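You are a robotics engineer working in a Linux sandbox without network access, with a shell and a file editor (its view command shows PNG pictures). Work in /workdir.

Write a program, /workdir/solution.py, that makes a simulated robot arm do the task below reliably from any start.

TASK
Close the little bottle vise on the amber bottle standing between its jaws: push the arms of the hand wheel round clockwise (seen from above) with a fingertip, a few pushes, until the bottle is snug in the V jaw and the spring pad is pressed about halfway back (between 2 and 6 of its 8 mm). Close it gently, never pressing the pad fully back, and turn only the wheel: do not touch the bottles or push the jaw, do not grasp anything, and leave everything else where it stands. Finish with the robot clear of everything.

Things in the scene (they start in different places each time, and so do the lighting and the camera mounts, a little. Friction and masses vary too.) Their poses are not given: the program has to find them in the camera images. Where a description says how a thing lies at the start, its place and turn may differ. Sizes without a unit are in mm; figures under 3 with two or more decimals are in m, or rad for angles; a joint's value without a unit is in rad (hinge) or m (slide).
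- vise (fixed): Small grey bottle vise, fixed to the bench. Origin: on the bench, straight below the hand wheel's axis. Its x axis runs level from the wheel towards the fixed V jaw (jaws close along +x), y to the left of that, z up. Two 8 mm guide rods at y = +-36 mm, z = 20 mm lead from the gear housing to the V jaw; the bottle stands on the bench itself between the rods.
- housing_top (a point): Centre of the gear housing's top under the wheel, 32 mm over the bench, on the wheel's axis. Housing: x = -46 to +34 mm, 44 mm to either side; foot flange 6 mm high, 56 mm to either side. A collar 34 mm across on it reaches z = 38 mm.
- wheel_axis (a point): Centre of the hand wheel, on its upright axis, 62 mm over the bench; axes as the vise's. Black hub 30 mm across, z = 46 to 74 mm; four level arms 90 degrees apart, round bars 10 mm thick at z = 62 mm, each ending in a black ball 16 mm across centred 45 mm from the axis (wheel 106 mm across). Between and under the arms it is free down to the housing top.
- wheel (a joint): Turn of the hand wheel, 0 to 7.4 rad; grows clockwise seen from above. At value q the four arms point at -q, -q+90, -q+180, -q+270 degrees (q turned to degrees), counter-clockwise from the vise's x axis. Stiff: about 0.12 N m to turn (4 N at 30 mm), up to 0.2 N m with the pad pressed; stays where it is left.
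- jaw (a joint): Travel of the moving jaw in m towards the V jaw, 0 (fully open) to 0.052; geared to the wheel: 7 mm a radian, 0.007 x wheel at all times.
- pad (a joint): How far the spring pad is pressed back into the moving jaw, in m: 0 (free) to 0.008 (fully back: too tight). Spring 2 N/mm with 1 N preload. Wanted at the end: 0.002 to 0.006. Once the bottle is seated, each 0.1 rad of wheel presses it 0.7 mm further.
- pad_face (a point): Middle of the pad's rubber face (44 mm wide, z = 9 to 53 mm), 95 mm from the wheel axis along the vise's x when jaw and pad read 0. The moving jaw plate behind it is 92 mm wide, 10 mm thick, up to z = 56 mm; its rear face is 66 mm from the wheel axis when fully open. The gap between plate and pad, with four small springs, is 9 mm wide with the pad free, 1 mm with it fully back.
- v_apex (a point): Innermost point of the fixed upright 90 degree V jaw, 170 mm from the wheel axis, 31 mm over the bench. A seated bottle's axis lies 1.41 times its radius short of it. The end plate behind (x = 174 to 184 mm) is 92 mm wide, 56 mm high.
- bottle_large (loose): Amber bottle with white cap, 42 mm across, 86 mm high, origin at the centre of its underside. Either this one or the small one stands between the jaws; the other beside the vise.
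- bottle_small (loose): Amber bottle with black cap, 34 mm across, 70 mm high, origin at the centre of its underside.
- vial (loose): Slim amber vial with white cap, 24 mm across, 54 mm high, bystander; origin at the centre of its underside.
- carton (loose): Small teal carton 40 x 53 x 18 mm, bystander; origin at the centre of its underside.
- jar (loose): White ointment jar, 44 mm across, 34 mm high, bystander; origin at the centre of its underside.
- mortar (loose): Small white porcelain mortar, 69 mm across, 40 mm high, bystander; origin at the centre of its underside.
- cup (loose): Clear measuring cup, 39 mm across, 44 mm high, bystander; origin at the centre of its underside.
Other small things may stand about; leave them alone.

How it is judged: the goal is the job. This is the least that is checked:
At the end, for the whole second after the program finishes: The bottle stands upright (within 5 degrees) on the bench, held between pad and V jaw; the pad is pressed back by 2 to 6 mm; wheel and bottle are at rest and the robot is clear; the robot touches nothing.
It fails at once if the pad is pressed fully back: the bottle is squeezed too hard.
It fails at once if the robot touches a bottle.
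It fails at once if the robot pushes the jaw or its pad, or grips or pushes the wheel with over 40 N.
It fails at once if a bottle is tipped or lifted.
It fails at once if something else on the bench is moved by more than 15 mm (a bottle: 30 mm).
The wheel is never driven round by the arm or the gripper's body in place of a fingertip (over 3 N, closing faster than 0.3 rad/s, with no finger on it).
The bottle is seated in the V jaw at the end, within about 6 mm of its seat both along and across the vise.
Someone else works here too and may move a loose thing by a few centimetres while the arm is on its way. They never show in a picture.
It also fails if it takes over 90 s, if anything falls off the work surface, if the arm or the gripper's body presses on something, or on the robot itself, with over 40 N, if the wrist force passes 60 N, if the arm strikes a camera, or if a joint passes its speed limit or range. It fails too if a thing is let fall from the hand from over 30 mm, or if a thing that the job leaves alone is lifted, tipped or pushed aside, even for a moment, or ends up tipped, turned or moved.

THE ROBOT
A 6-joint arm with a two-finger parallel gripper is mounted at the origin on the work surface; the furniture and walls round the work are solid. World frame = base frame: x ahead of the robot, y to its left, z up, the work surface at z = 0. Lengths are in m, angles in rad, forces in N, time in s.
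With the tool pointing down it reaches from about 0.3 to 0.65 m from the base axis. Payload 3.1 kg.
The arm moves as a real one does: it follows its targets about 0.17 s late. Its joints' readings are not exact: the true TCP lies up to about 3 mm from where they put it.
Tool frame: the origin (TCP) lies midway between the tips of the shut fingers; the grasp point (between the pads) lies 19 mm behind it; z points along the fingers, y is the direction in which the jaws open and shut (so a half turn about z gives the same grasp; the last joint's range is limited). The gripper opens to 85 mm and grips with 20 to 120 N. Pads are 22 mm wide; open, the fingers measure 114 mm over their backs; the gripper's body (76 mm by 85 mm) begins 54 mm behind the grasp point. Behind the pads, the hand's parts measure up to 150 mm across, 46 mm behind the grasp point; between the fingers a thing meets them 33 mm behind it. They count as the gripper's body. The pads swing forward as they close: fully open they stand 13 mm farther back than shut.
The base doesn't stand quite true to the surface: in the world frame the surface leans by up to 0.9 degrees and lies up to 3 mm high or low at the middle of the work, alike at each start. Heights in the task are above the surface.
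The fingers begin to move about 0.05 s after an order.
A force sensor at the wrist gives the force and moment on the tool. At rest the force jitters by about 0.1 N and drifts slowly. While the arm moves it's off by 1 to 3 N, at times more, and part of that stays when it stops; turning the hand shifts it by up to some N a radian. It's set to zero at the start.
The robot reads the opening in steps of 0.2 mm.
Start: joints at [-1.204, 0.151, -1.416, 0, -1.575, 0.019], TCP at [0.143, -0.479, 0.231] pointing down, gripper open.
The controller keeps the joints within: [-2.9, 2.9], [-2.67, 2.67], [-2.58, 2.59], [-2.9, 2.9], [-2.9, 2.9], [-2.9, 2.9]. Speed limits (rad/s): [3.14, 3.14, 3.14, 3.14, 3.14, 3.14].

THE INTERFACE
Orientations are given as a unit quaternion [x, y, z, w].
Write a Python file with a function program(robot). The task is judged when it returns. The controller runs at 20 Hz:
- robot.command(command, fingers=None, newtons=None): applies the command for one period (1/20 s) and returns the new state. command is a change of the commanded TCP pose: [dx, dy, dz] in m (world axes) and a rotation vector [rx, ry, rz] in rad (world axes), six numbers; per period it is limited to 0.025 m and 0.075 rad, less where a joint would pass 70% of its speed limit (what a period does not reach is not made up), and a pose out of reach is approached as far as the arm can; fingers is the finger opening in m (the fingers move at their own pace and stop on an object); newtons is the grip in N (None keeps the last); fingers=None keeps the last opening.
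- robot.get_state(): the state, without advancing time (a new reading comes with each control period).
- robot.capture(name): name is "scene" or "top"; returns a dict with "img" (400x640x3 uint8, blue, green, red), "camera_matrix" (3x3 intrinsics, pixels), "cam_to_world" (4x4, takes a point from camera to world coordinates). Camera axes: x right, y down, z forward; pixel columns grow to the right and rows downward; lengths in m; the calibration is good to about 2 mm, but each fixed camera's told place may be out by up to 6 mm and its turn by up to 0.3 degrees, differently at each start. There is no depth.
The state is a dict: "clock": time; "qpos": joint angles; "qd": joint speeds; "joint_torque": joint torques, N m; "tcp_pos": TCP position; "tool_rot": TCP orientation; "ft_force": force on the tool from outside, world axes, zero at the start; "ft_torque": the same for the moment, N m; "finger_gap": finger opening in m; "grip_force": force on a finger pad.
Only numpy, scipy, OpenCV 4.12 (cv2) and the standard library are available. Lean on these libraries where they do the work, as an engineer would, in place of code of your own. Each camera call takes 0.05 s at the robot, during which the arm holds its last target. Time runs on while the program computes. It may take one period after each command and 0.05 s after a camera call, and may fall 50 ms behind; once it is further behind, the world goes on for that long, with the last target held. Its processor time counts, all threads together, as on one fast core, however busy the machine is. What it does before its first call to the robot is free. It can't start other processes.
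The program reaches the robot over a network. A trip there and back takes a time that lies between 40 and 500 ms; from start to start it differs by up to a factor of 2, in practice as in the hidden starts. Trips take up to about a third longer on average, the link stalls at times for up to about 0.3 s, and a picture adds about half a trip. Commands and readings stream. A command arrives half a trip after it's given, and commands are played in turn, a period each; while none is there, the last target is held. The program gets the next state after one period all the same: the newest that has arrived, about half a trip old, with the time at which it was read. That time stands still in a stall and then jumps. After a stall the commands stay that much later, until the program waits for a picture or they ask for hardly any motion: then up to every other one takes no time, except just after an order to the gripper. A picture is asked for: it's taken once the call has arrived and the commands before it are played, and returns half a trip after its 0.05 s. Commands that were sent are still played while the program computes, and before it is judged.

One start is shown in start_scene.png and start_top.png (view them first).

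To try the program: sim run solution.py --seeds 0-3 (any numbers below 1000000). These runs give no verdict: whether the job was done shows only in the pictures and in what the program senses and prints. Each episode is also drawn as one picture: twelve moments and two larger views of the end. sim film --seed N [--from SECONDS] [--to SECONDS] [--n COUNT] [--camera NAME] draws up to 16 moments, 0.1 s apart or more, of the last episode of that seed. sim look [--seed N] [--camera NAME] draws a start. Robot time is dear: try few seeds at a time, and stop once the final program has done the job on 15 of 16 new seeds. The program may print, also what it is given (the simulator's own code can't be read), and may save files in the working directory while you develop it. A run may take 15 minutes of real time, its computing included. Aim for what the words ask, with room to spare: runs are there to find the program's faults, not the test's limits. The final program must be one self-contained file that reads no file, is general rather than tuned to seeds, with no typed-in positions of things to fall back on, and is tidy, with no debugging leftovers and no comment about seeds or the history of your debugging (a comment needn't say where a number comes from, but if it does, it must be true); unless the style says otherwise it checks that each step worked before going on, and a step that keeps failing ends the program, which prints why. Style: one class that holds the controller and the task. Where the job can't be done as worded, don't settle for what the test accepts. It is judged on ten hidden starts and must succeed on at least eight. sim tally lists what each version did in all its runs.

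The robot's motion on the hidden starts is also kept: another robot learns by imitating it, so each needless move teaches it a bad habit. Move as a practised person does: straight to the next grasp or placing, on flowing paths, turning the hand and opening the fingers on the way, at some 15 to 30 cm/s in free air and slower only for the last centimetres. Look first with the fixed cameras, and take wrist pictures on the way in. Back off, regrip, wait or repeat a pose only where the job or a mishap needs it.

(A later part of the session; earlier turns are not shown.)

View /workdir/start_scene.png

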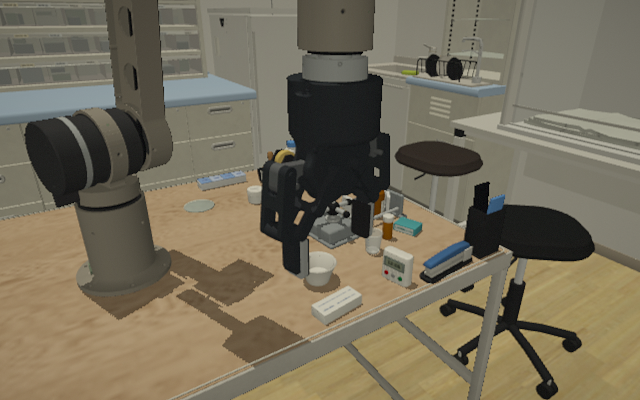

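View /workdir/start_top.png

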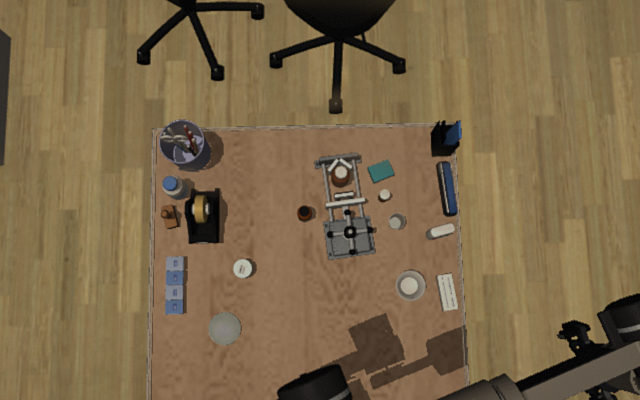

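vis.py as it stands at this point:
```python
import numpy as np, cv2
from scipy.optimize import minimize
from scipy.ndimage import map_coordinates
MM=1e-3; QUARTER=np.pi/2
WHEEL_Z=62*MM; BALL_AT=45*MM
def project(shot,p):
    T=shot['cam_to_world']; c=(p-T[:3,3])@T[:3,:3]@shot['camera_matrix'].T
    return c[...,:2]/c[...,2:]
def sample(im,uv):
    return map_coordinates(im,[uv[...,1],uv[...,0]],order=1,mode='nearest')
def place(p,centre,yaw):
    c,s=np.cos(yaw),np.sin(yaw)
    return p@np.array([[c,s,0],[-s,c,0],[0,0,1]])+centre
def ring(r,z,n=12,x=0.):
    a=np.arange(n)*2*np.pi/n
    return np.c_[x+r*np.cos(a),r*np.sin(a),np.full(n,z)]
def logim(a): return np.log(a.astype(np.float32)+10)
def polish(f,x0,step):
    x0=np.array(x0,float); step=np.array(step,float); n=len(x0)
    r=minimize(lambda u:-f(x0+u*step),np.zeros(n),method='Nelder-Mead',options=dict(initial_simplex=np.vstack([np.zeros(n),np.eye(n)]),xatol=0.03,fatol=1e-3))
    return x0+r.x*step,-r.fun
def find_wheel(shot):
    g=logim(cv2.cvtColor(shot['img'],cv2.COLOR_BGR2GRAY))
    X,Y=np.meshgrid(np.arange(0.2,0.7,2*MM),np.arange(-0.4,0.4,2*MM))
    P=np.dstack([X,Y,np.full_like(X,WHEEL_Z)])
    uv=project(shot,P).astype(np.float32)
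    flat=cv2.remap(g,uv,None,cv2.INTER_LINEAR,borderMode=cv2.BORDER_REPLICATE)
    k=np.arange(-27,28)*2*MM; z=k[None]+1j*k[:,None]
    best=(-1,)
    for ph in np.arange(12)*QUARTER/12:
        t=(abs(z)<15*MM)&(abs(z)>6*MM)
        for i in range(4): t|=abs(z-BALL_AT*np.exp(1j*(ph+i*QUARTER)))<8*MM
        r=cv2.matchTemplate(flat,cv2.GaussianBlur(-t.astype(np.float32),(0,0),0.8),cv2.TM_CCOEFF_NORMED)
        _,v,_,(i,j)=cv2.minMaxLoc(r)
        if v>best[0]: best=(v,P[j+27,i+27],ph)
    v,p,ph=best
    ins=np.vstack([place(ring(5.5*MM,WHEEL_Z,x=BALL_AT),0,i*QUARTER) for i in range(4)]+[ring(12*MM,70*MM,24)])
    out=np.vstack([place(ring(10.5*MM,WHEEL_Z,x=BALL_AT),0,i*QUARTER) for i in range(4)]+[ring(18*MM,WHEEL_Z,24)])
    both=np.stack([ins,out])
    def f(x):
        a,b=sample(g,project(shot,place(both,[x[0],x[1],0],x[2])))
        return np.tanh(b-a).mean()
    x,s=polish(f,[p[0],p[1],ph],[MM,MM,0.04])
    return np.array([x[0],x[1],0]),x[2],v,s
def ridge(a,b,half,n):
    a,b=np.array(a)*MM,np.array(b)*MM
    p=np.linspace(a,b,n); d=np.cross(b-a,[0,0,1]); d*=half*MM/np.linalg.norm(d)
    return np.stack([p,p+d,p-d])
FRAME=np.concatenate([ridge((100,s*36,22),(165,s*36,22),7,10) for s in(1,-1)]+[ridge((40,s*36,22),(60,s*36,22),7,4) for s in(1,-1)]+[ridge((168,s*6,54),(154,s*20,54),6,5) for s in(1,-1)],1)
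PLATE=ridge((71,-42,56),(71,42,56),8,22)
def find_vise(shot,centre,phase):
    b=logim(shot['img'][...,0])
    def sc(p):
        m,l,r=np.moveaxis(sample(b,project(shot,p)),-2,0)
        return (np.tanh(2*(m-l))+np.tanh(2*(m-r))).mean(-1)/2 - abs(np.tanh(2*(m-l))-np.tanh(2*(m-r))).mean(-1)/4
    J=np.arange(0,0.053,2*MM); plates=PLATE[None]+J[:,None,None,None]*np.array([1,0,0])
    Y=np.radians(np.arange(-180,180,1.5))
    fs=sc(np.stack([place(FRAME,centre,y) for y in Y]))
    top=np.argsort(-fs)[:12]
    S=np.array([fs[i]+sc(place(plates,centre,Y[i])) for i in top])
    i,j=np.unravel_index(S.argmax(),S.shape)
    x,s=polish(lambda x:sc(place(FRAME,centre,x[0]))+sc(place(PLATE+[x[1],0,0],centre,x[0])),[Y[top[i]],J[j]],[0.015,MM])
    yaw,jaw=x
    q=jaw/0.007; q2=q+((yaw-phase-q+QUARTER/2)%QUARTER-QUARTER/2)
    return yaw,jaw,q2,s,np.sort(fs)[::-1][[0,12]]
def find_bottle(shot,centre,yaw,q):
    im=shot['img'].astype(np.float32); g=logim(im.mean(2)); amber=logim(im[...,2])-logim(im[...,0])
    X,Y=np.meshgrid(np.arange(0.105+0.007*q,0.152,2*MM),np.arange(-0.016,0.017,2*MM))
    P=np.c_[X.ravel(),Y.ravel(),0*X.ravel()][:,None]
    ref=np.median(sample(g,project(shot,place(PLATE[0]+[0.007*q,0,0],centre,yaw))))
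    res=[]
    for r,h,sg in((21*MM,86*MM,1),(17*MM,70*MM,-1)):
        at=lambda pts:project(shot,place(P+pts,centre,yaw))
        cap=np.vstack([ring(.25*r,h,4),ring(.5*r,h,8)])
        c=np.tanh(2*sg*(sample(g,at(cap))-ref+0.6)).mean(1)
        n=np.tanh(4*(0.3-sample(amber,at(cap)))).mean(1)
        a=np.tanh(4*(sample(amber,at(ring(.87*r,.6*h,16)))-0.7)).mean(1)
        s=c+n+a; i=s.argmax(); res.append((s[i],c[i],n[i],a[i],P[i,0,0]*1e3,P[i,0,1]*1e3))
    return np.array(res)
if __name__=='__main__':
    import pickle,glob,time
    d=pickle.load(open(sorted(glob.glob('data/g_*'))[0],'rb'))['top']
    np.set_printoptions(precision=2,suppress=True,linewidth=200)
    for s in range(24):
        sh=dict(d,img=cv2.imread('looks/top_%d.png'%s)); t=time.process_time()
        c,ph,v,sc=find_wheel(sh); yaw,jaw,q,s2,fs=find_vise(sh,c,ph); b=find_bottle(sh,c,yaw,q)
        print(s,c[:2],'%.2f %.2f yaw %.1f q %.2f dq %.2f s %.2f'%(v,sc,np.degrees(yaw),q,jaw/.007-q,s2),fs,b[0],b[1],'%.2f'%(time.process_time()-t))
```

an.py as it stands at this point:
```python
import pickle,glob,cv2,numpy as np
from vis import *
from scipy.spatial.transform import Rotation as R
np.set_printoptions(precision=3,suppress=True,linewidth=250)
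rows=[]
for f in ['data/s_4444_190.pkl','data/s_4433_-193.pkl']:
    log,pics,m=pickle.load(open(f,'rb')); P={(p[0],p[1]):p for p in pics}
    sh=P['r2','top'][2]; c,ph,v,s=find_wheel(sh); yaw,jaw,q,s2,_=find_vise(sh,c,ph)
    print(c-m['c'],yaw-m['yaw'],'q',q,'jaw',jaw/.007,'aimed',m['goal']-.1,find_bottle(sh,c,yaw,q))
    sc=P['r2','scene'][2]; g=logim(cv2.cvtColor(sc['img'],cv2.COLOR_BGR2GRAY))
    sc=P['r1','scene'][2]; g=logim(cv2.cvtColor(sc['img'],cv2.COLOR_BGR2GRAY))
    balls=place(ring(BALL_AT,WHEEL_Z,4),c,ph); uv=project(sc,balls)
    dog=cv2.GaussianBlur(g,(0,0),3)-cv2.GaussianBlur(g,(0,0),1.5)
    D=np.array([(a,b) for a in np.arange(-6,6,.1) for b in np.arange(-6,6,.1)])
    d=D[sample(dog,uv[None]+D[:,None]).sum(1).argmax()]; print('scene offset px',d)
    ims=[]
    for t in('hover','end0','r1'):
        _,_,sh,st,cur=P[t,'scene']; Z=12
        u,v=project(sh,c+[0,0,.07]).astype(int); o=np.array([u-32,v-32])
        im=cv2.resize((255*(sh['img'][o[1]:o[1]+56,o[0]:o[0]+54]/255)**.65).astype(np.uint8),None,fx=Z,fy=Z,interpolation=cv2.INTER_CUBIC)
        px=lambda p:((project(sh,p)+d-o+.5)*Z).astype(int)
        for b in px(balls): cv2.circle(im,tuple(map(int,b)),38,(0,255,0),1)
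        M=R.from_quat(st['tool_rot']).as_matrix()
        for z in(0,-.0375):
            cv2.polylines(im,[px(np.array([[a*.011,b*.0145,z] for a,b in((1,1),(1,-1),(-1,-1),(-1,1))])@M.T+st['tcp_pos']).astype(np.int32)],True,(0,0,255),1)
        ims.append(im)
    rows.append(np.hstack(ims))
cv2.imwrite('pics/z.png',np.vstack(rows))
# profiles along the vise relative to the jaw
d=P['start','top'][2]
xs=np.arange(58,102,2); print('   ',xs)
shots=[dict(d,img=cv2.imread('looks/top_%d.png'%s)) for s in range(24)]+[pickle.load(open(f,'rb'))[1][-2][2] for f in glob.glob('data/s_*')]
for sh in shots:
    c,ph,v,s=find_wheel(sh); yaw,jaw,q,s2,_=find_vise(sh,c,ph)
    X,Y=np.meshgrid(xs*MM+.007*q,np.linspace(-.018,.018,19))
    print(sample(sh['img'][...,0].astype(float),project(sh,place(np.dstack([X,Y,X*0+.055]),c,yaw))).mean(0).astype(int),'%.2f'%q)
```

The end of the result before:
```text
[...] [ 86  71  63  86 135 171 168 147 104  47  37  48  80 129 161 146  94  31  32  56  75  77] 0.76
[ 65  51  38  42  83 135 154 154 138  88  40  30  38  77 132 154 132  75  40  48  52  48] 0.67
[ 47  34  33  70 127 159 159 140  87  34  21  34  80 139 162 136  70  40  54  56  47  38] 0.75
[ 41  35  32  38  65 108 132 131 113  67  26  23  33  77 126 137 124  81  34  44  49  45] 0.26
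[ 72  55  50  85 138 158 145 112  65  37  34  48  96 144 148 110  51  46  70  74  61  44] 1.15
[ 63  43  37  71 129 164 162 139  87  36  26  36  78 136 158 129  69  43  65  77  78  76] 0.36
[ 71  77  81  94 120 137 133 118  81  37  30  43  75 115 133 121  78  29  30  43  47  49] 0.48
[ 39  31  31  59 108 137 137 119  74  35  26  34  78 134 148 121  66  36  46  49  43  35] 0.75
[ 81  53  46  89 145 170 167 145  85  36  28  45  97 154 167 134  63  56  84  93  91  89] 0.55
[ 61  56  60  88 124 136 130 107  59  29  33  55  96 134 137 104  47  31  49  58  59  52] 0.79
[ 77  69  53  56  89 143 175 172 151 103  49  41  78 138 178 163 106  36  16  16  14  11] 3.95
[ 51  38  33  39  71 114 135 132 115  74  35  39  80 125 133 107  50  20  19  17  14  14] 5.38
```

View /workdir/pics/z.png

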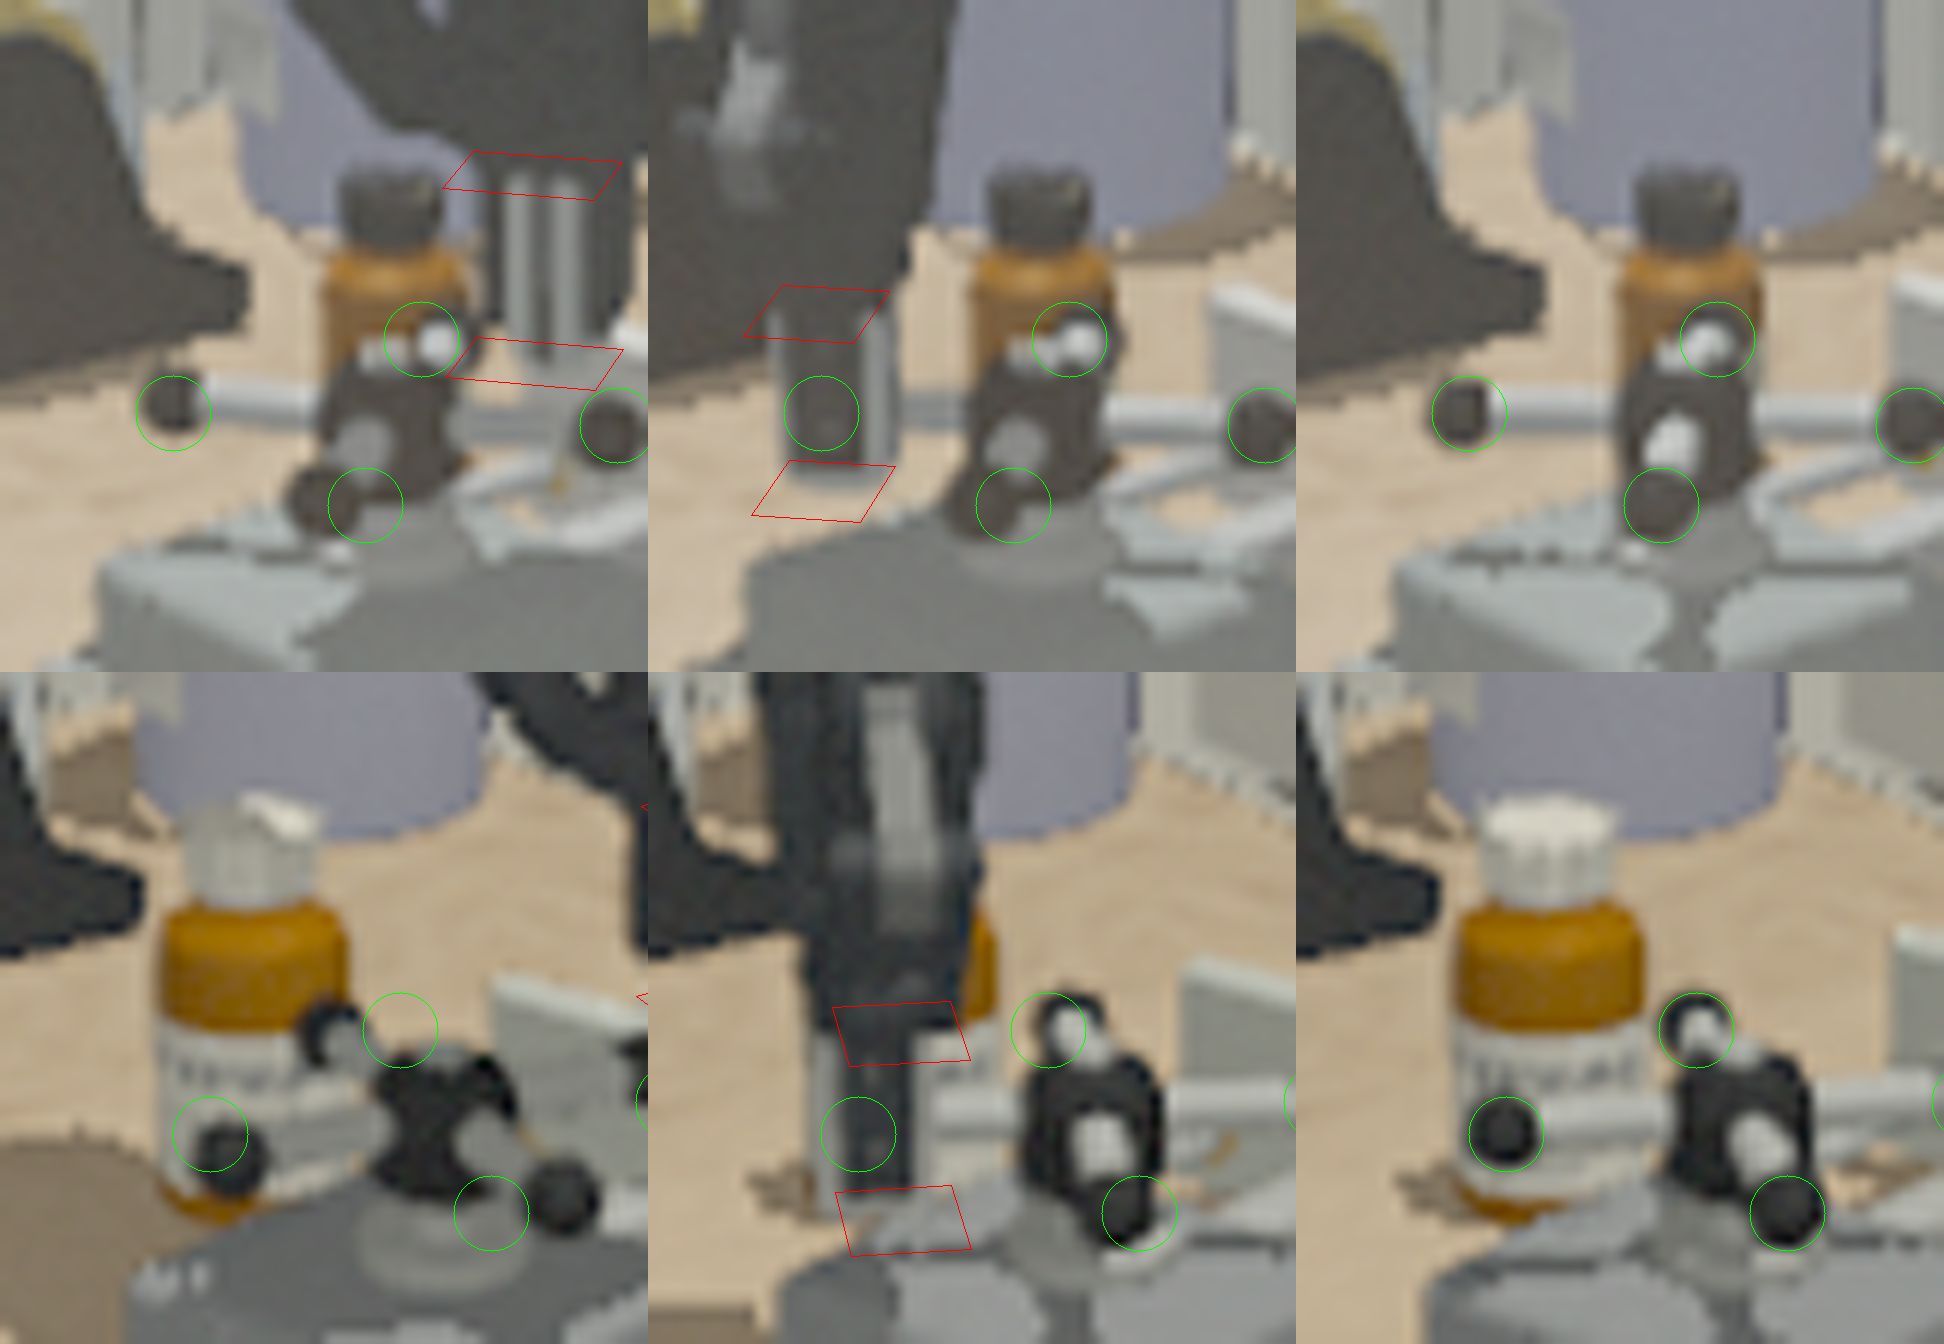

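```bash
cd /workdir; cat > solution.py <<'E'
"""Close the bottle vise by pushing its hand wheel round with the shut fingertips.

One picture from the top camera gives the vise, the wheel's turn and which bottle
stands in the jaws, and so the turn at which the pad is pressed halfway back.
Every push ends at the same place behind the wheel. A picture taken there checks
the push and shows how far the camera and the arm disagree, so that the last push,
which alone loads the pad, stops where it should.
"""
import cv2
import numpy as np
from scipy.ndimage import map_coordinates
from scipy.optimize import minimize
from scipy.spatial.transform import Rotation

MM = 1e-3
QUARTER = np.pi / 2
PERIOD = 0.05

# The vise, in its own frame.
WHEEL_Z = 62 * MM
BALL_AT = 45 * MM
BALL_RADIUS = 8 * MM
HUB_RADIUS = 15 * MM
GEARING = 7 * MM            # jaw travel for a radian of the wheel
JAW_TRAVEL = 52 * MM
PLATE_X = 71 * MM           # middle of the open jaw's plate
PAD_BACKING = 17.5 * MM     # from there to the middle of the free pad's bright backing
PAD_FACE_X = 95 * MM
APEX_X = 170 * MM
PAD_WANTED = 4 * MM
PAD_RANGE = (2 * MM, 6 * MM)
BOTTLES = {                 # radius, height, cap: +1 white, -1 black
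    "large": (21 * MM, 86 * MM, +1),
    "small": (17 * MM, 70 * MM, -1),
}

# The fingertip, placed along a wheel arm and behind it.
ALONG = 39 * MM
TOUCHING = BALL_RADIUS + 14.5 * MM      # the shut fingers are 29 mm thick
BETWEEN_ARMS = 40 * MM
PUSH_Z = 48 * MM
HOP_Z = 90 * MM
CLEAR_Z = 160 * MM
LEAN = 0.12                 # leaning back keeps the wrist out of the top camera's way

# Speeds (m/s, rad/s) and limits.
TRAVEL_SPEED = 0.28
NEAR_SPEED = 0.16
ENTRY_SPEED = 0.09
HAND_TURN_SPEED = 1.35
WHEEL_SPEED = 1.25
SQUEEZE_SPEED = 0.65
SHORTEST_PUSH = 0.5         # a smaller remainder is added to a quarter turn
TURN_TOLERANCE = 0.14       # 1 mm of pad
CAMERA_ERROR = 18 * MM
FORCE_LIMIT = 20.0
TRIES = 3


class Failure(Exception):
    """A step did not work."""


class ViseCloser:
    def __init__(self, robot):
        self.robot = robot
        state = robot.get_state()
        tool_x = Rotation.from_quat(state["tool_rot"]).apply([1, 0, 0])
        # Commanded pose: x, y, z, heading, lean.
        self.pose = np.r_[state["tcp_pos"], np.arctan2(tool_x[1], tool_x[0]), 0.0]
        self.centre = self.yaw = None       # the vise, as the camera has it
        self.offset = np.zeros(2)           # from there to where the arm finds it
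        self.turn = self.goal = None        # the wheel joint, now and wanted
        self.bottle = None
        self.stop = None                    # bearing of the pushed arm when a push ends
        self.half_turn = None               # hand heading less that of the pushed arm
        self.arm = None                     # bearing of the arm the fingertip is on

    # ---------------------------------------------------------------- the task

    def run(self):
        self.retry(self.survey)
        print(f"{self.bottle} bottle; wheel at {self.turn:.2f} rad, wanted {self.goal:.2f}")
        try:
            self.close()
        finally:
            self.withdraw()
        self.retry(self.inspect)

    def close(self):
        """Push until the wheel is at its goal."""
        mishaps = 0
        while self.goal - self.turn > TURN_TOLERANCE:
            try:
                self.push()
            except Failure as why:
                mishaps += 1
                if mishaps == TRIES:
                    raise
                print(f"{why}; trying again")
                self.withdraw()
                self.turn = self.retry(lambda: self.read_turn(self.look()))

    def push(self):
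        """Bring the next arm round to the stop and check that it got there."""
        left = self.goal - self.turn
        later = QUARTER * max(0, np.floor((left - SHORTEST_PUSH) / QUARTER))
        start = self.stop + left - later
        if self.arm is None:
            path = self.approach(start) + self.enter(start)
        elif start - self.arm > QUARTER / 2:
            path = self.lift() + self.hop(start) + self.enter(start)
        else:
            path = []
        for bearing in np.linspace(start, self.stop, 24):
            squeezing = GEARING * (later + bearing - self.stop) < PAD_WANTED
            speed = SQUEEZE_SPEED if squeezing else WHEEL_SPEED
            path.append((self.beside(bearing, TOUCHING, PUSH_Z), BALL_AT * speed))
        self.arm = self.stop
        self.follow(path, FORCE_LIMIT)

        before = self.turn
        self.retry(lambda: self.check_push(self.goal - later))
        print(f"pushed the wheel from {before:.2f} to {self.turn:.2f} rad")
        if self.turn - before < (left - later) / 4:
            raise Failure("the wheel hardly turned")

    def check_push(self, aimed):
        """Read the wheel, and correct its place by where the fingertip touches it."""
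        shot = self.look()
        tip = self.robot.get_state()["tcp_pos"][:2]
        self.turn = self.read_turn(shot)
        self.locate_bottle(shot)
        ball = self.place([BALL_AT, 0, 0], self.centre, self.stop + aimed - self.turn)[:2]
        behind = np.array([-np.sin(self.stop), np.cos(self.stop)])
        error = (tip - ball) @ behind - TOUCHING
        if abs(error) > CAMERA_ERROR:
            raise Failure("the wheel did not follow the fingertip")
        self.offset = error * behind

    def survey(self):
        """Find the vise and the bottle, and plan where the pushes end."""
        shot = self.look()
        self.centre = self.find_wheel(shot)
        self.yaw = self.find_yaw(shot)
        self.turn = self.read_turn(shot)
        scores = {name: self.match_bottle(shot, name)[0] for name in BOTTLES}
        self.bottle = max(scores, key=scores.get)
        if scores[self.bottle] - min(scores.values()) < 0.4:
            raise Failure("cannot tell which bottle stands in the jaws")
        self.locate_bottle(shot)
        radius = BOTTLES[self.bottle][0]
        self.goal = (self.seat() - radius - PAD_FACE_X + PAD_WANTED) / GEARING
        # The pushes run behind the wheel, on the side away from the jaws.
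        self.stop = self.yaw + QUARTER + (-self.goal) % QUARTER
        # Of the two equal hand headings, take the one that leaves the last joint mid-range.
        from_base = np.arctan2(self.centre[1], self.centre[0])
        self.half_turn = np.pi * np.round((from_base - self.stop - 1.0) / np.pi)

    def inspect(self):
        """Confirm the result with the hand out of the way."""
        shot = self.look()
        self.turn = self.read_turn(shot)
        pad = PAD_WANTED + GEARING * (self.turn - self.goal)
        seen = self.read_pad(shot)
        off_seat = np.linalg.norm(self.locate_bottle(shot) - [self.seat(), 0])
        report = (f"pad pressed {pad / MM:.1f} mm by the wheel's turn, {seen / MM:.1f} mm by "
                  f"its gap; bottle {off_seat / MM:.1f} mm from its seat")
        if not PAD_RANGE[0] < pad < PAD_RANGE[1] or abs(seen - pad) > 2 * MM or off_seat > 6 * MM:
            raise Failure(report)
        print("done:", report)

    def seat(self):
        """The seated bottle's axis, along the vise."""
        return APEX_X - np.sqrt(2) * BOTTLES[self.bottle][0]

    @staticmethod
    def retry(step):
        for _ in range(TRIES - 1):
            try:
                return step()
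            except Failure:
                pass
        return step()

    # ------------------------------------------------------------------ motion

    def beside(self, bearing, behind, z, twist=0.0):
        """Pose with the fingers' back facing the wheel arm at this bearing."""
        tip = self.place([ALONG, behind, z], self.centre, bearing)
        return np.r_[tip[:2] + self.offset, z, bearing + self.half_turn + twist, LEAN]

    def approach(self, bearing):
        """Straight to the gap behind an arm, curving down at the end."""
        above = self.beside(bearing, BETWEEN_ARMS, HOP_Z + 10 * MM)
        way = self.pose - above
        near = above + way * 40 * MM / max(np.linalg.norm(way[:2]), 80 * MM)
        near[2] = HOP_Z + 45 * MM
        return [(near, TRAVEL_SPEED), (above, NEAR_SPEED)]

    def lift(self):
        """Off the arm just pushed and up out of the wheel."""
        return [(self.beside(self.arm, TOUCHING + 8 * MM, WHEEL_Z, 0.1), NEAR_SPEED),
                (self.beside(self.arm, TOUCHING + 10 * MM, HOP_Z, 0.35), NEAR_SPEED)]

    def hop(self, bearing):
        """Back over the next arm."""
        return [(self.beside(bearing, BETWEEN_ARMS, HOP_Z, -0.3), NEAR_SPEED)]

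    def enter(self, bearing):
        """Down between the arms, curving towards the one to push."""
        return [(self.beside(bearing, BETWEEN_ARMS, WHEEL_Z), NEAR_SPEED),
                (self.beside(bearing, BETWEEN_ARMS - 5 * MM, PUSH_Z), ENTRY_SPEED)]

    def withdraw(self):
        """Ease off the wheel and rise clear of it."""
        if self.arm is None:
            return
        bearing = self.pose[3] - self.half_turn
        eased = self.pose.copy()
        eased[:3] += self.place([0, 8 * MM, 14 * MM], 0, bearing)
        clear = eased.copy()
        clear[0] -= LEAN * (CLEAR_Z - eased[2])
        clear[2] = CLEAR_Z
        self.arm = None
        self.follow([(eased, NEAR_SPEED), (clear, TRAVEL_SPEED)], np.inf)

    def follow(self, path, force_limit):
        """Run through (pose, speed) pairs with rounded corners and shut fingers."""
        poses = np.array([self.pose] + [pose for pose, _ in path])
        steps = np.diff(poses, axis=0)
        durations = np.maximum(np.linalg.norm(steps[:, :3], axis=1) / [v for _, v in path],
                               np.linalg.norm(steps[:, 3:], axis=1) / HAND_TURN_SPEED)
        knots = np.r_[0, np.cumsum(durations)]
        window = np.hanning(10)[1:-1]
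        times = PERIOD * np.arange(2 - len(window), knots[-1] / PERIOD + len(window))
        smooth = [np.convolve(np.interp(times, knots, axis), window / window.sum(), "valid")
                  for axis in poses.T]
        for pose in np.transpose(smooth):
            swing = self.orientation(pose) * self.orientation(self.pose).inv()
            state = self.robot.command(np.r_[pose[:3] - self.pose[:3], swing.as_rotvec()],
                                       fingers=0.0, newtons=30)
            self.pose = pose
            if np.linalg.norm(state["ft_force"]) > force_limit:
                raise Failure("the hand met more force than the wheel takes")

    @staticmethod
    def orientation(pose):
        return Rotation.from_euler("xzy", [np.pi, pose[3], -pose[4]])

    # ------------------------------------------------------------------ vision

    def look(self):
        """A top picture, with log-brightness layers in which shadows keep their contrast."""
        shot = dict(self.robot.capture("top"))
        image = shot["img"].astype(np.float32)
        image -= np.percentile(image[::3, ::3], 0.3)
        image = np.maximum(image, 0) + 10
        shot["blue"] = np.log(image[..., 0])
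        shot["grey"] = np.log(cv2.cvtColor(image, cv2.COLOR_BGR2GRAY))
        shot["amber"] = np.log(image[..., 2]) - shot["blue"]
        return shot

    def find_wheel(self, shot):
        """The wheel's axis: a black hub among four black balls, anywhere in reach."""
        cell, half = 2 * MM, 27
        x, y = np.meshgrid(np.arange(0.2, 0.7, cell), np.arange(-0.45, 0.45, cell))
        plane = np.dstack([x, y, np.full_like(x, WHEEL_Z)])
        flat = cv2.remap(shot["grey"], self.project(shot, plane).astype(np.float32), None,
                         cv2.INTER_LINEAR, borderMode=cv2.BORDER_REPLICATE)
        ticks = cell * np.arange(-half, half + 1)
        grid = ticks + 1j * ticks[:, None]
        matches = []
        for phase in np.linspace(0, QUARTER, 12, endpoint=False):
            black = (abs(grid) < HUB_RADIUS) & (abs(grid) > 6 * MM)
            for ball in BALL_AT * np.exp(1j * (phase + QUARTER * np.arange(4))):
                black |= abs(grid - ball) < BALL_RADIUS
            template = cv2.GaussianBlur(-black.astype(np.float32), (0, 0), 0.8)
            _, score, _, (col, row) = cv2.minMaxLoc(
                cv2.matchTemplate(flat, template, cv2.TM_CCOEFF_NORMED))
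            matches.append((score, *plane[row + half, col + half, :2], phase))
        score, *guess = max(matches)
        if score < 0.45:
            raise Failure("cannot find the hand wheel")
        fit = minimize(lambda p: -self.ball_contrast(shot, [p[0], p[1], 0], p[2]).sum(), guess,
                       method="Nelder-Mead",
                       options={"initial_simplex": guess + np.eye(4, 3) * [MM, MM, 0.04]})
        return np.r_[fit.x[:2], 0]

    def find_yaw(self, shot):
        """The vise's heading, from its bright guide rods and V jaw."""
        frame = np.concatenate(
            [self.ridge((x0, side * y0, z), (x1, side * y1, z), 7, count)
             for side in (1, -1)
             for x0, y0, x1, y1, z, count in ((100, 36, 165, 36, 22, 20),
                                              (40, 36, 60, 36, 22, 6),
                                              (168, 6, 154, 20, 54, 6))], axis=1)

        def best(yaws):
            scores = self.ridge_contrast(
                shot, np.stack([self.place(frame, self.centre, yaw) for yaw in yaws]))
            return yaws[scores.argmax()], scores.max()

        yaw, _ = best(np.radians(np.arange(-180, 180, 1.5)))
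        yaw, score = best(yaw + np.radians(np.arange(-1.5, 1.55, 0.1)))
        if score < 0.2:
            raise Failure("cannot find the vise's guide rods")
        return yaw

    def read_turn(self, shot):
        """The wheel joint: finely from the balls in view, its quarter turn from the jaw."""
        turns = np.arange(0, QUARTER, 0.01)
        contrast = np.array([self.ball_contrast(shot, self.centre, self.yaw - t) for t in turns])
        best = (np.maximum(contrast, 0) ** 2).sum(axis=1).argmax()
        if contrast[best].max() < 0.35:
            raise Failure("cannot see the wheel's arms")
        by_jaw = self.read_jaw(shot) / GEARING
        turn = turns[best] + QUARTER * np.round((by_jaw - turns[best]) / QUARTER)
        if abs(turn - by_jaw) > 0.6:
            raise Failure("the wheel's turn and the jaw's place disagree")
        return turn

    def read_jaw(self, shot):
        """The jaw's travel, from its bright plate."""
        travel = np.arange(-4 * MM, JAW_TRAVEL, 0.25 * MM)
        scores = self.cross_bar_contrast(shot, PLATE_X + travel, 42, 8)
        if scores.max() < 0.25:
            raise Failure("cannot see the moving jaw")
        return travel[scores.argmax()]

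    def read_pad(self, shot):
        """How far the pad is pressed back, from its distance to the jaw plate."""
        pressed = np.arange(-1 * MM, 8 * MM, 0.1 * MM)
        free = PLATE_X + self.read_jaw(shot) + PAD_BACKING
        return pressed[self.cross_bar_contrast(shot, free - pressed, 18, 4).argmax()]

    def locate_bottle(self, shot):
        score, where = self.match_bottle(shot, self.bottle)
        if score < 0.8:
            raise Failure("cannot see the bottle between the jaws")
        return where

    def match_bottle(self, shot, name):
        """Best score and place in the jaws for this bottle's cap and amber shoulder."""
        radius, height, cap = BOTTLES[name]
        nearest = PAD_FACE_X + GEARING * self.turn + radius - 12 * MM
        x, y = np.meshgrid(np.arange(nearest, APEX_X - radius + 4 * MM, MM),
                           np.arange(-16, 17) * MM)
        places = np.c_[x.ravel(), y.ravel(), np.zeros(x.size)]

        def layer(name, points):
            return self.sample(shot, name, self.place(points, self.centre, self.yaw))

        plate = self.ridge((0, -42, 56), (0, 42, 56), 0, 22)[0]
        white = np.median(layer("grey", plate + [PLATE_X + GEARING * self.turn, 0, 0]))
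        top = places[:, None] + np.r_[self.ring(radius / 4, height, 4),
                                      self.ring(radius / 2, height, 8)]
        shoulder = places[:, None] + self.ring(0.87 * radius, 0.6 * height, 16)
        scores = (np.tanh(2 * cap * (layer("grey", top) - white + 0.6)).mean(axis=1)
                  + np.tanh(4 * (0.3 - layer("amber", top))).mean(axis=1)
                  + np.tanh(4 * (layer("amber", shoulder) - 0.7)).mean(axis=1))
        return scores.max(), places[scores.argmax(), :2]

    def ball_contrast(self, shot, centre, bearing):
        """For each of the four balls, how much darker it is than what lies round it."""
        rims = np.stack([self.ring(BALL_RADIUS + d, 0, 12) for d in (-2.5 * MM, 2.5 * MM)])
        balls = self.place(self.ring(BALL_AT, WHEEL_Z, 4), centre, bearing)
        inside, outside = self.sample(shot, "grey", rims[:, None] + balls[:, None])
        return np.tanh(outside - inside).mean(axis=1)

    def cross_bar_contrast(self, shot, xs, half_length, reach):
        """How well a bright bar across the vise fits at each x."""
        bar = self.ridge((0, -half_length, 49), (0, half_length, 49), reach, 22)
        bars = bar + np.outer(xs, [1, 0, 0])[:, None, None]
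        return self.ridge_contrast(shot, self.place(bars, self.centre, self.yaw))

    def ridge_contrast(self, shot, ridges):
        """How much brighter each ridge is than the brighter of its two sides."""
        middle, left, right = np.moveaxis(self.sample(shot, "blue", ridges), -2, 0)
        left, right = np.tanh(2 * (middle - left)), np.tanh(2 * (middle - right))
        return ((left + right) / 2 - abs(left - right) / 4).mean(axis=-1)

    def sample(self, shot, layer, points):
        pixels = self.project(shot, points)
        return map_coordinates(shot[layer], [pixels[..., 1], pixels[..., 0]],
                               order=1, mode="nearest")

    @staticmethod
    def project(shot, points):
        camera = np.asarray(shot["cam_to_world"])
        rays = (points - camera[:3, 3]) @ camera[:3, :3] @ np.transpose(shot["camera_matrix"])
        return rays[..., :2] / rays[..., 2:]

    @staticmethod
    def place(points, origin, yaw):
        c, s = np.cos(yaw), np.sin(yaw)
        return np.asarray(points) @ [[c, s, 0], [-s, c, 0], [0, 0, 1]] + origin

    @staticmethod
    def ring(radius, z, count):
        angles = np.linspace(0, 2 * np.pi, count, endpoint=False)
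        return np.c_[radius * np.cos(angles), radius * np.sin(angles), np.full(count, z)]

    @staticmethod
    def ridge(start, end, reach, count):
        """Points on a level line and to either side of it; given in mm, returned in m."""
        side = np.cross(np.subtract(end, start), [0, 0, 1])
        side = side * reach / np.linalg.norm(side)
        line = np.linspace(start, end, count)
        return MM * np.stack([line, line + side, line - side])


def program(robot):
    try:
        ViseCloser(robot).run()
    except Failure as why:
        print("stopped:", why)
E
for s in $(seq 24 79); do p=$(sim look --seed $s --camera top | awk '{print $2}'); mv $p looks/top_$s.png; done
cat > off.py <<'E'
import pickle,glob,cv2,numpy as np,time
from solution import *
class Fake:
    def __init__(s,sh): s.sh=sh
    def get_state(s): return dict(tool_rot=[.8,-.6,0,0],tcp_pos=np.array([.14,-.48,.23]))
    def capture(s,n): return s.sh
d=pickle.load(open(sorted(glob.glob('data/g_*'))[0],'rb'))['top']
if __name__=='__main__':
  for s in range(80):
    v=ViseCloser(Fake(dict(d,img=cv2.imread('looks/top_%d.png'%s)))); t=time.process_time()
    try: v.survey()
    except Failure as e: print(s,e); continue
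    t=time.process_time()-t; sh=v.look()
    print(s,v.centre[:2].round(3),'yaw %.0f q %.2f dq %.2f'%(np.degrees(v.yaw),v.turn,v.read_jaw(sh)/GEARING-v.turn),'ball %.2f'%v.ball_contrast(sh,v.centre,v.yaw-v.turn).min(),'jaw %.2f'%v.cross_bar_contrast(sh,[PLATE_X+v.read_jaw(sh)],42,8)[0],'pad %.1f'%(v.read_pad(sh)/MM),v.bottle,[round(float(v.match_bottle(sh,n)[0]),2) for n in BOTTLES],(v.locate_bottle(sh)/MM).round(),'%.2f'%t)
E
python3 off.py
```

```text
0 [0.411 0.002] yaw 5 q 0.97 dq -0.08 ball 0.81 jaw 0.95 pad -0.1 large [1.86, 0.27] [135.   0.] 0.14
1 [ 0.443 -0.019] yaw 16 q 0.37 dq -0.01 ball 0.80 jaw 0.95 pad -0.4 small [-0.35, 2.32] [133.   2.] 0.12
2 [ 0.411 -0.036] yaw -15 q 0.71 dq -0.21 ball 0.80 jaw 0.96 pad 0.3 small [-0.12, 2.26] [131.  -1.] 0.12
3 [ 0.458 -0.105] yaw 9 q 0.10 dq -0.10 ball 0.84 jaw 0.93 pad 0.1 large [1.95, 0.34] [131.   2.] 0.12
4 [ 0.423 -0.061] yaw -18 q 0.73 dq -0.09 ball 0.82 jaw 0.91 pad -0.2 large [2.07, 0.47] [132.   2.] 0.11
5 [ 0.453 -0.019] yaw -6 q 0.06 dq -0.20 ball 0.77 jaw 0.94 pad 0.8 large [2.1, 0.46] [129.   0.] 0.12
6 [0.459 0.086] yaw -7 q 1.18 dq -0.18 ball 0.72 jaw 0.89 pad 0.4 small [-0.16, 1.64] [132.   1.] 0.12
7 [0.457 0.064] yaw 4 q 0.36 dq 0.10 ball 0.79 jaw 0.95 pad -0.3 small [-0.21, 2.18] [136.  -2.] 0.13
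8 [0.392 0.06 ] yaw 24 q 1.05 dq -0.26 ball 0.80 jaw 0.94 pad 0.0 large [2.12, 0.42] [130.   0.] 0.12
9 [ 0.394 -0.131] yaw 14 q 0.85 dq -0.31 ball 0.80 jaw 0.94 pad 0.1 small [-0.13, 2.24] [132.   2.] 0.10
10 [ 0.421 -0.015] yaw 2 q 0.62 dq -0.30 ball 0.66 jaw 0.95 pad 0.5 large [1.85, -0.07] [128.   1.] 0.12
11 [0.41  0.054] yaw -40 q 0.17 dq -0.13 ball 0.80 jaw 0.93 pad -0.4 large [1.92, 0.28] [137.   0.] 0.12
12 [0.405 0.011] yaw -5 q 0.41 dq -0.30 ball 0.83 jaw 0.93 pad 0.0 small [-0.09, 2.27] [127.   1.] 0.12
13 [ 0.432 -0.043] yaw -31 q 0.09 dq 0.12 ball 0.78 jaw 0.97 pad 0.0 large [1.82, 0.39] [138.   1.] 0.13
14 [0.397 0.046] yaw 9 q 0.77 dq -0.20 ball 0.82 jaw 0.96 pad 0.2 small [-0.07, 2.31] [131.   2.] 0.12
15 [ 0.452 -0.011] yaw -42 q 0.67 dq 0.04 ball 0.68 jaw 0.91 pad -0.1 large [1.93, 0.24] [132.   4.] 0.11
16 [0.41  0.033] yaw -20 q 0.74 dq -0.31 ball 0.77 jaw 0.95 pad -0.3 small [-0.18, 2.28] [125.   1.] 0.12
17 [ 0.422 -0.038] yaw -2 q 0.25 dq -0.04 ball 0.70 jaw 0.96 pad -0.7 small [-0.53, 1.43] [133.   0.] 0.13
18 [0.411 0.002] yaw -37 q 1.15 dq -0.29 ball 0.82 jaw 0.94 pad 0.6 small [0.05, 2.28] [129.   1.] 0.13
19 [ 0.442 -0.027] yaw -33 q 0.36 dq -0.18 ball 0.68 jaw 0.95 pad 0.5 small [-0.13, 2.13] [131.   2.] 0.13
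20 [0.412 0.022] yaw 14 q 0.48 dq -0.27 ball 0.74 jaw 0.84 pad -0.3 small [-0.01, 2.33] [127.  -1.] 0.12
21 [ 0.423 -0.022] yaw -46 q 0.75 dq -0.25 ball 0.60 jaw 0.92 pad 0.3 large [1.9, -0.05] [135.   1.] 0.12
22 [ 0.408 -0.119] yaw 7 q 0.55 dq -0.30 ball 0.84 jaw 0.93 pad 0.2 small [0.03, 2.26] [132.   2.] 0.12
23 [ 0.43 -0.04] yaw -34 q 0.79 dq -0.25 ball 0.80 jaw 0.95 pad 0.7 small [0.04, 2.15] [131.  -3.] 0.12
24 [ 0.439 -0.112] yaw 10 q 0.67 dq -0.10 ball 0.56 jaw 0.91 pad -0.5 large [2.0, 0.39] [133.   3.] 0.11
25 [ 0.459 -0.021] yaw 3 q 0.00 dq -0.07 ball 0.60 jaw 0.95 pad 1.4 large [1.87, 0.26] [129.   2.] 0.13
26 [ 0.384 -0.097] yaw 15 q 0.98 dq -0.27 ball 0.74 jaw 0.96 pad 0.5 small [-0.1, 1.97] [130.   1.] 0.13
27 [0.422 0.021] yaw -32 q 1.12 dq -0.30 ball 0.77 jaw 0.92 pad 0.1 small [-0.15, 2.2] [131.  -2.] 0.13
28 [0.453 0.04 ] yaw -10 q 0.06 dq -0.13 ball 0.77 jaw 0.92 pad 0.0 large [1.92, 0.47] [130.   1.] 0.13
29 [ 0.435 -0.083] yaw 1 q 0.15 dq -0.11 ball 0.83 jaw 0.92 pad 0.8 large [1.82, 0.22] [128.   0.] 0.12
30 [ 0.426 -0.083] yaw -10 q 0.93 dq -0.22 ball 0.74 jaw 0.94 pad 0.5 large [1.96, 0.27] [134.  -1.] 0.11
31 [ 0.437 -0.055] yaw -26 q 0.81 dq -0.17 ball 0.79 jaw 0.92 pad 0.9 small [-0.18, 2.24] [126.  -2.] 0.11
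32 [0.397 0.088] yaw -18 q 0.82 dq -0.18 ball 0.87 jaw 0.89 pad 0.2 large [2.04, 0.36] [134.   2.] 0.12
33 [0.415 0.015] yaw -2 q 0.69 dq -0.19 ball 0.80 jaw 0.94 pad 0.8 large [2.02, 0.39] [130.   2.] 0.11
34 [0.409 0.084] yaw -7 q 0.58 dq -0.04 ball 0.69 jaw 0.97 pad -0.1 small [-0.47, 1.24] [135.   3.] 0.13
35 [ 0.44  -0.092] yaw 17 q 0.12 dq -0.12 ball 0.68 jaw 0.97 pad 0.2 small [-0.21, 1.34] [128.   0.] 0.14
36 [0.4   0.024] yaw -8 q 0.81 dq -0.27 ball 0.72 jaw 0.93 pad 0.0 small [-0.25, 1.58] [131.   1.] 0.13
37 [0.393 0.018] yaw 22 q 0.38 dq -0.27 ball 0.82 jaw 0.95 pad -0.3 large [2.05, 0.32] [132.   1.] 0.12
38 [0.435 0.02 ] yaw 30 q 1.12 dq -0.16 ball 0.74 jaw 0.94 pad 0.1 small [-0.34, 1.83] [128.   2.] 0.13
39 [ 0.453 -0.031] yaw -28 q 0.69 dq -0.15 ball 0.84 jaw 0.95 pad 0.2 small [0.01, 2.25] [132.  -1.] 0.12
40 [ 0.399 -0.035] yaw -42 q 0.81 dq 0.01 ball 0.68 jaw 0.96 pad 0.1 small [-0.26, 1.84] [136.   1.] 0.11
41 cannot see the bottle between the jaws
42 [0.383 0.053] yaw -5 q 0.10 dq -0.17 ball 0.71 jaw 0.95 pad 0.2 small [-0.35, 1.74] [134.   2.] 0.12
43 [ 0.402 -0.088] yaw 9 q 0.70 dq -0.13 ball 0.82 jaw 0.97 pad 0.2 small [-0.16, 2.22] [129.   2.] 0.11
44 [ 0.428 -0.152] yaw 30 q 0.19 dq -0.08 ball 0.82 jaw 0.96 pad 0.6 large [1.95, 0.37] [135.   0.] 0.10
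45 [ 0.432 -0.036] yaw -10 q 0.60 dq -0.10 ball 0.77 jaw 0.96 pad 0.9 large [1.82, 0.37] [133.   2.] 0.11
46 [0.452 0.013] yaw 17 q 1.11 dq -0.15 ball 0.81 jaw 0.94 pad -0.2 large [1.98, 0.44] [128.   1.] 0.11
47 [0.463 0.034] yaw -15 q 1.14 dq 0.04 ball 0.81 jaw 0.93 pad -0.1 small [-0.21, 2.27] [131.   0.] 0.12
48 [0.393 0.046] yaw -2 q 0.78 dq -0.28 ball 0.82 jaw 0.94 pad 0.5 large [2.07, 0.34] [133.   1.] 0.11
49 [ 0.453 -0.012] yaw -2 q 0.78 dq -0.35 ball 0.74 jaw 0.96 pad -0.1 large [2.01, 0.19] [127.   2.] 0.11
50 [0.446 0.023] yaw 37 q 0.29 dq -0.25 ball 0.81 jaw 0.94 pad 0.0 small [-0.22, 2.26] [131.  -2.] 0.11
51 [ 0.44 -0.06] yaw -5 q 0.95 dq -0.20 ball 0.79 jaw 0.96 pad -0.3 large [2.05, 0.34] [132.   1.] 0.12
52 [0.452 0.025] yaw -34 q 0.66 dq -0.27 ball 0.82 jaw 0.87 pad 0.1 large [1.87, 0.16] [134.   0.] 0.13
53 [0.42  0.044] yaw 28 q 0.12 dq -0.19 ball 0.82 jaw 0.95 pad 0.5 large [1.87, 0.43] [132.   2.] 0.12
54 [ 0.402 -0.036] yaw -2 q 0.10 dq -0.31 ball 0.57 jaw 0.93 pad 0.1 large [1.7, -0.13] [131.   1.] 0.11
55 [0.408 0.055] yaw 12 q 0.59 dq -0.20 ball 0.81 jaw 0.95 pad -0.2 large [2.06, 0.35] [134.   0.] 0.10
56 [ 0.44  -0.044] yaw 17 q 0.65 dq -0.26 ball 0.79 jaw 0.95 pad 0.3 small [-0.11, 2.4] [128.   1.] 0.09
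57 [0.423 0.048] yaw -23 q 0.46 dq -0.21 ball 0.83 jaw 0.93 pad 0.3 small [-0.03, 2.18] [127.   0.] 0.12
58 [0.442 0.121] yaw -25 q 1.02 dq -0.13 ball 0.71 jaw 0.95 pad 0.5 large [1.91, 0.02] [130.   0.] 0.12
59 [0.396 0.033] yaw -36 q 0.22 dq -0.22 ball 0.72 jaw 0.93 pad 0.6 small [-0.07, 2.3] [127.  -2.] 0.13
60 [ 0.405 -0.001] yaw 32 q 1.03 dq -0.07 ball 0.65 jaw 0.96 pad 0.1 small [-0.42, 1.65] [133.   3.] 0.15
61 [ 0.467 -0.022] yaw 24 q 0.52 dq -0.09 ball 0.76 jaw 0.92 pad 0.0 small [-0.12, 2.27] [135.   3.] 0.14
62 [0.436 0.091] yaw -12 q 0.82 dq -0.18 ball 0.83 jaw 0.93 pad 0.1 small [0.01, 2.23] [134.   0.] 0.10
63 [ 0.403 -0.007] yaw -32 q 0.23 dq -0.23 ball 0.74 jaw 0.95 pad 0.1 small [-0.36, 1.58] [128.   0.] 0.09
64 [ 0.415 -0.069] yaw -20 q 1.01 dq -0.12 ball 0.84 jaw 0.87 pad 0.1 large [2.01, 0.36] [128.   3.] 0.12
65 [ 0.469 -0.054] yaw -45 q 1.13 dq -0.06 ball 0.80 jaw 0.94 pad 0.8 small [-0.18, 2.3] [130.  -1.] 0.12
66 [ 0.409 -0.061] yaw 2 q 0.57 dq -0.28 ball 0.80 jaw 0.96 pad 0.3 small [-0.01, 2.28] [131.  -1.] 0.12
67 [ 0.393 -0.048] yaw 1 q 0.71 dq -0.25 ball 0.79 jaw 0.96 pad 0.4 small [-0.15, 2.19] [129.   0.] 0.13
68 [0.409 0.085] yaw 9 q 1.17 dq -0.24 ball 0.65 jaw 0.93 pad 1.0 large [1.84, 0.16] [132.  -1.] 0.12
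69 [ 0.435 -0.041] yaw 2 q 0.57 dq -0.32 ball 0.64 jaw 0.94 pad 0.3 small [-0.04, 1.42] [132.   1.] 0.12
70 [ 0.453 -0.048] yaw 25 q 0.90 dq -0.22 ball 0.63 jaw 0.94 pad 0.2 small [0.07, 1.69] [130.  -2.] 0.12
71 [ 0.424 -0.084] yaw -9 q 0.23 dq -0.19 ball 0.37 jaw 0.91 pad 0.1 large [1.55, -0.25] [130.   1.] 0.14
72 [ 0.443 -0.078] yaw -19 q 0.86 dq -0.25 ball 0.67 jaw 0.94 pad 0.0 small [0.02, 1.59] [129.   1.] 0.14
73 [ 0.437 -0.077] yaw 7 q 0.26 dq -0.30 ball 0.81 jaw 0.87 pad 0.2 large [2.02, 0.3] [128.   1.] 0.14
74 [ 0.42 -0.02] yaw 26 q 0.67 dq -0.17 ball 0.81 jaw 0.88 pad 0.0 small [-0.05, 2.33] [132.   0.] 0.12
75 [0.401 0.033] yaw 35 q 1.13 dq -0.38 ball 0.81 jaw 0.96 pad 0.2 small [-0.18, 2.25] [130.   2.] 0.11
76 [ 0.444 -0.029] yaw 5 q 0.09 dq 0.09 ball 0.81 jaw 0.94 pad 0.6 large [1.91, 0.42] [132.  -1.] 0.12
77 [ 0.451 -0.076] yaw -22 q 0.37 dq -0.19 ball 0.81 jaw 0.92 pad 0.4 small [-0.14, 2.19] [128.   1.] 0.11
78 [0.388 0.039] yaw 31 q 0.44 dq -0.08 ball 0.82 jaw 0.90 pad 0.1 large [1.94, 0.35] [132.   0.] 0.11
79 [0.424 0.02 ] yaw 10 q 0.10 dq -0.14 ball 0.49 jaw 0.94 pad 0.5 large [1.33, -0.35] [131.   0.] 0.12
```

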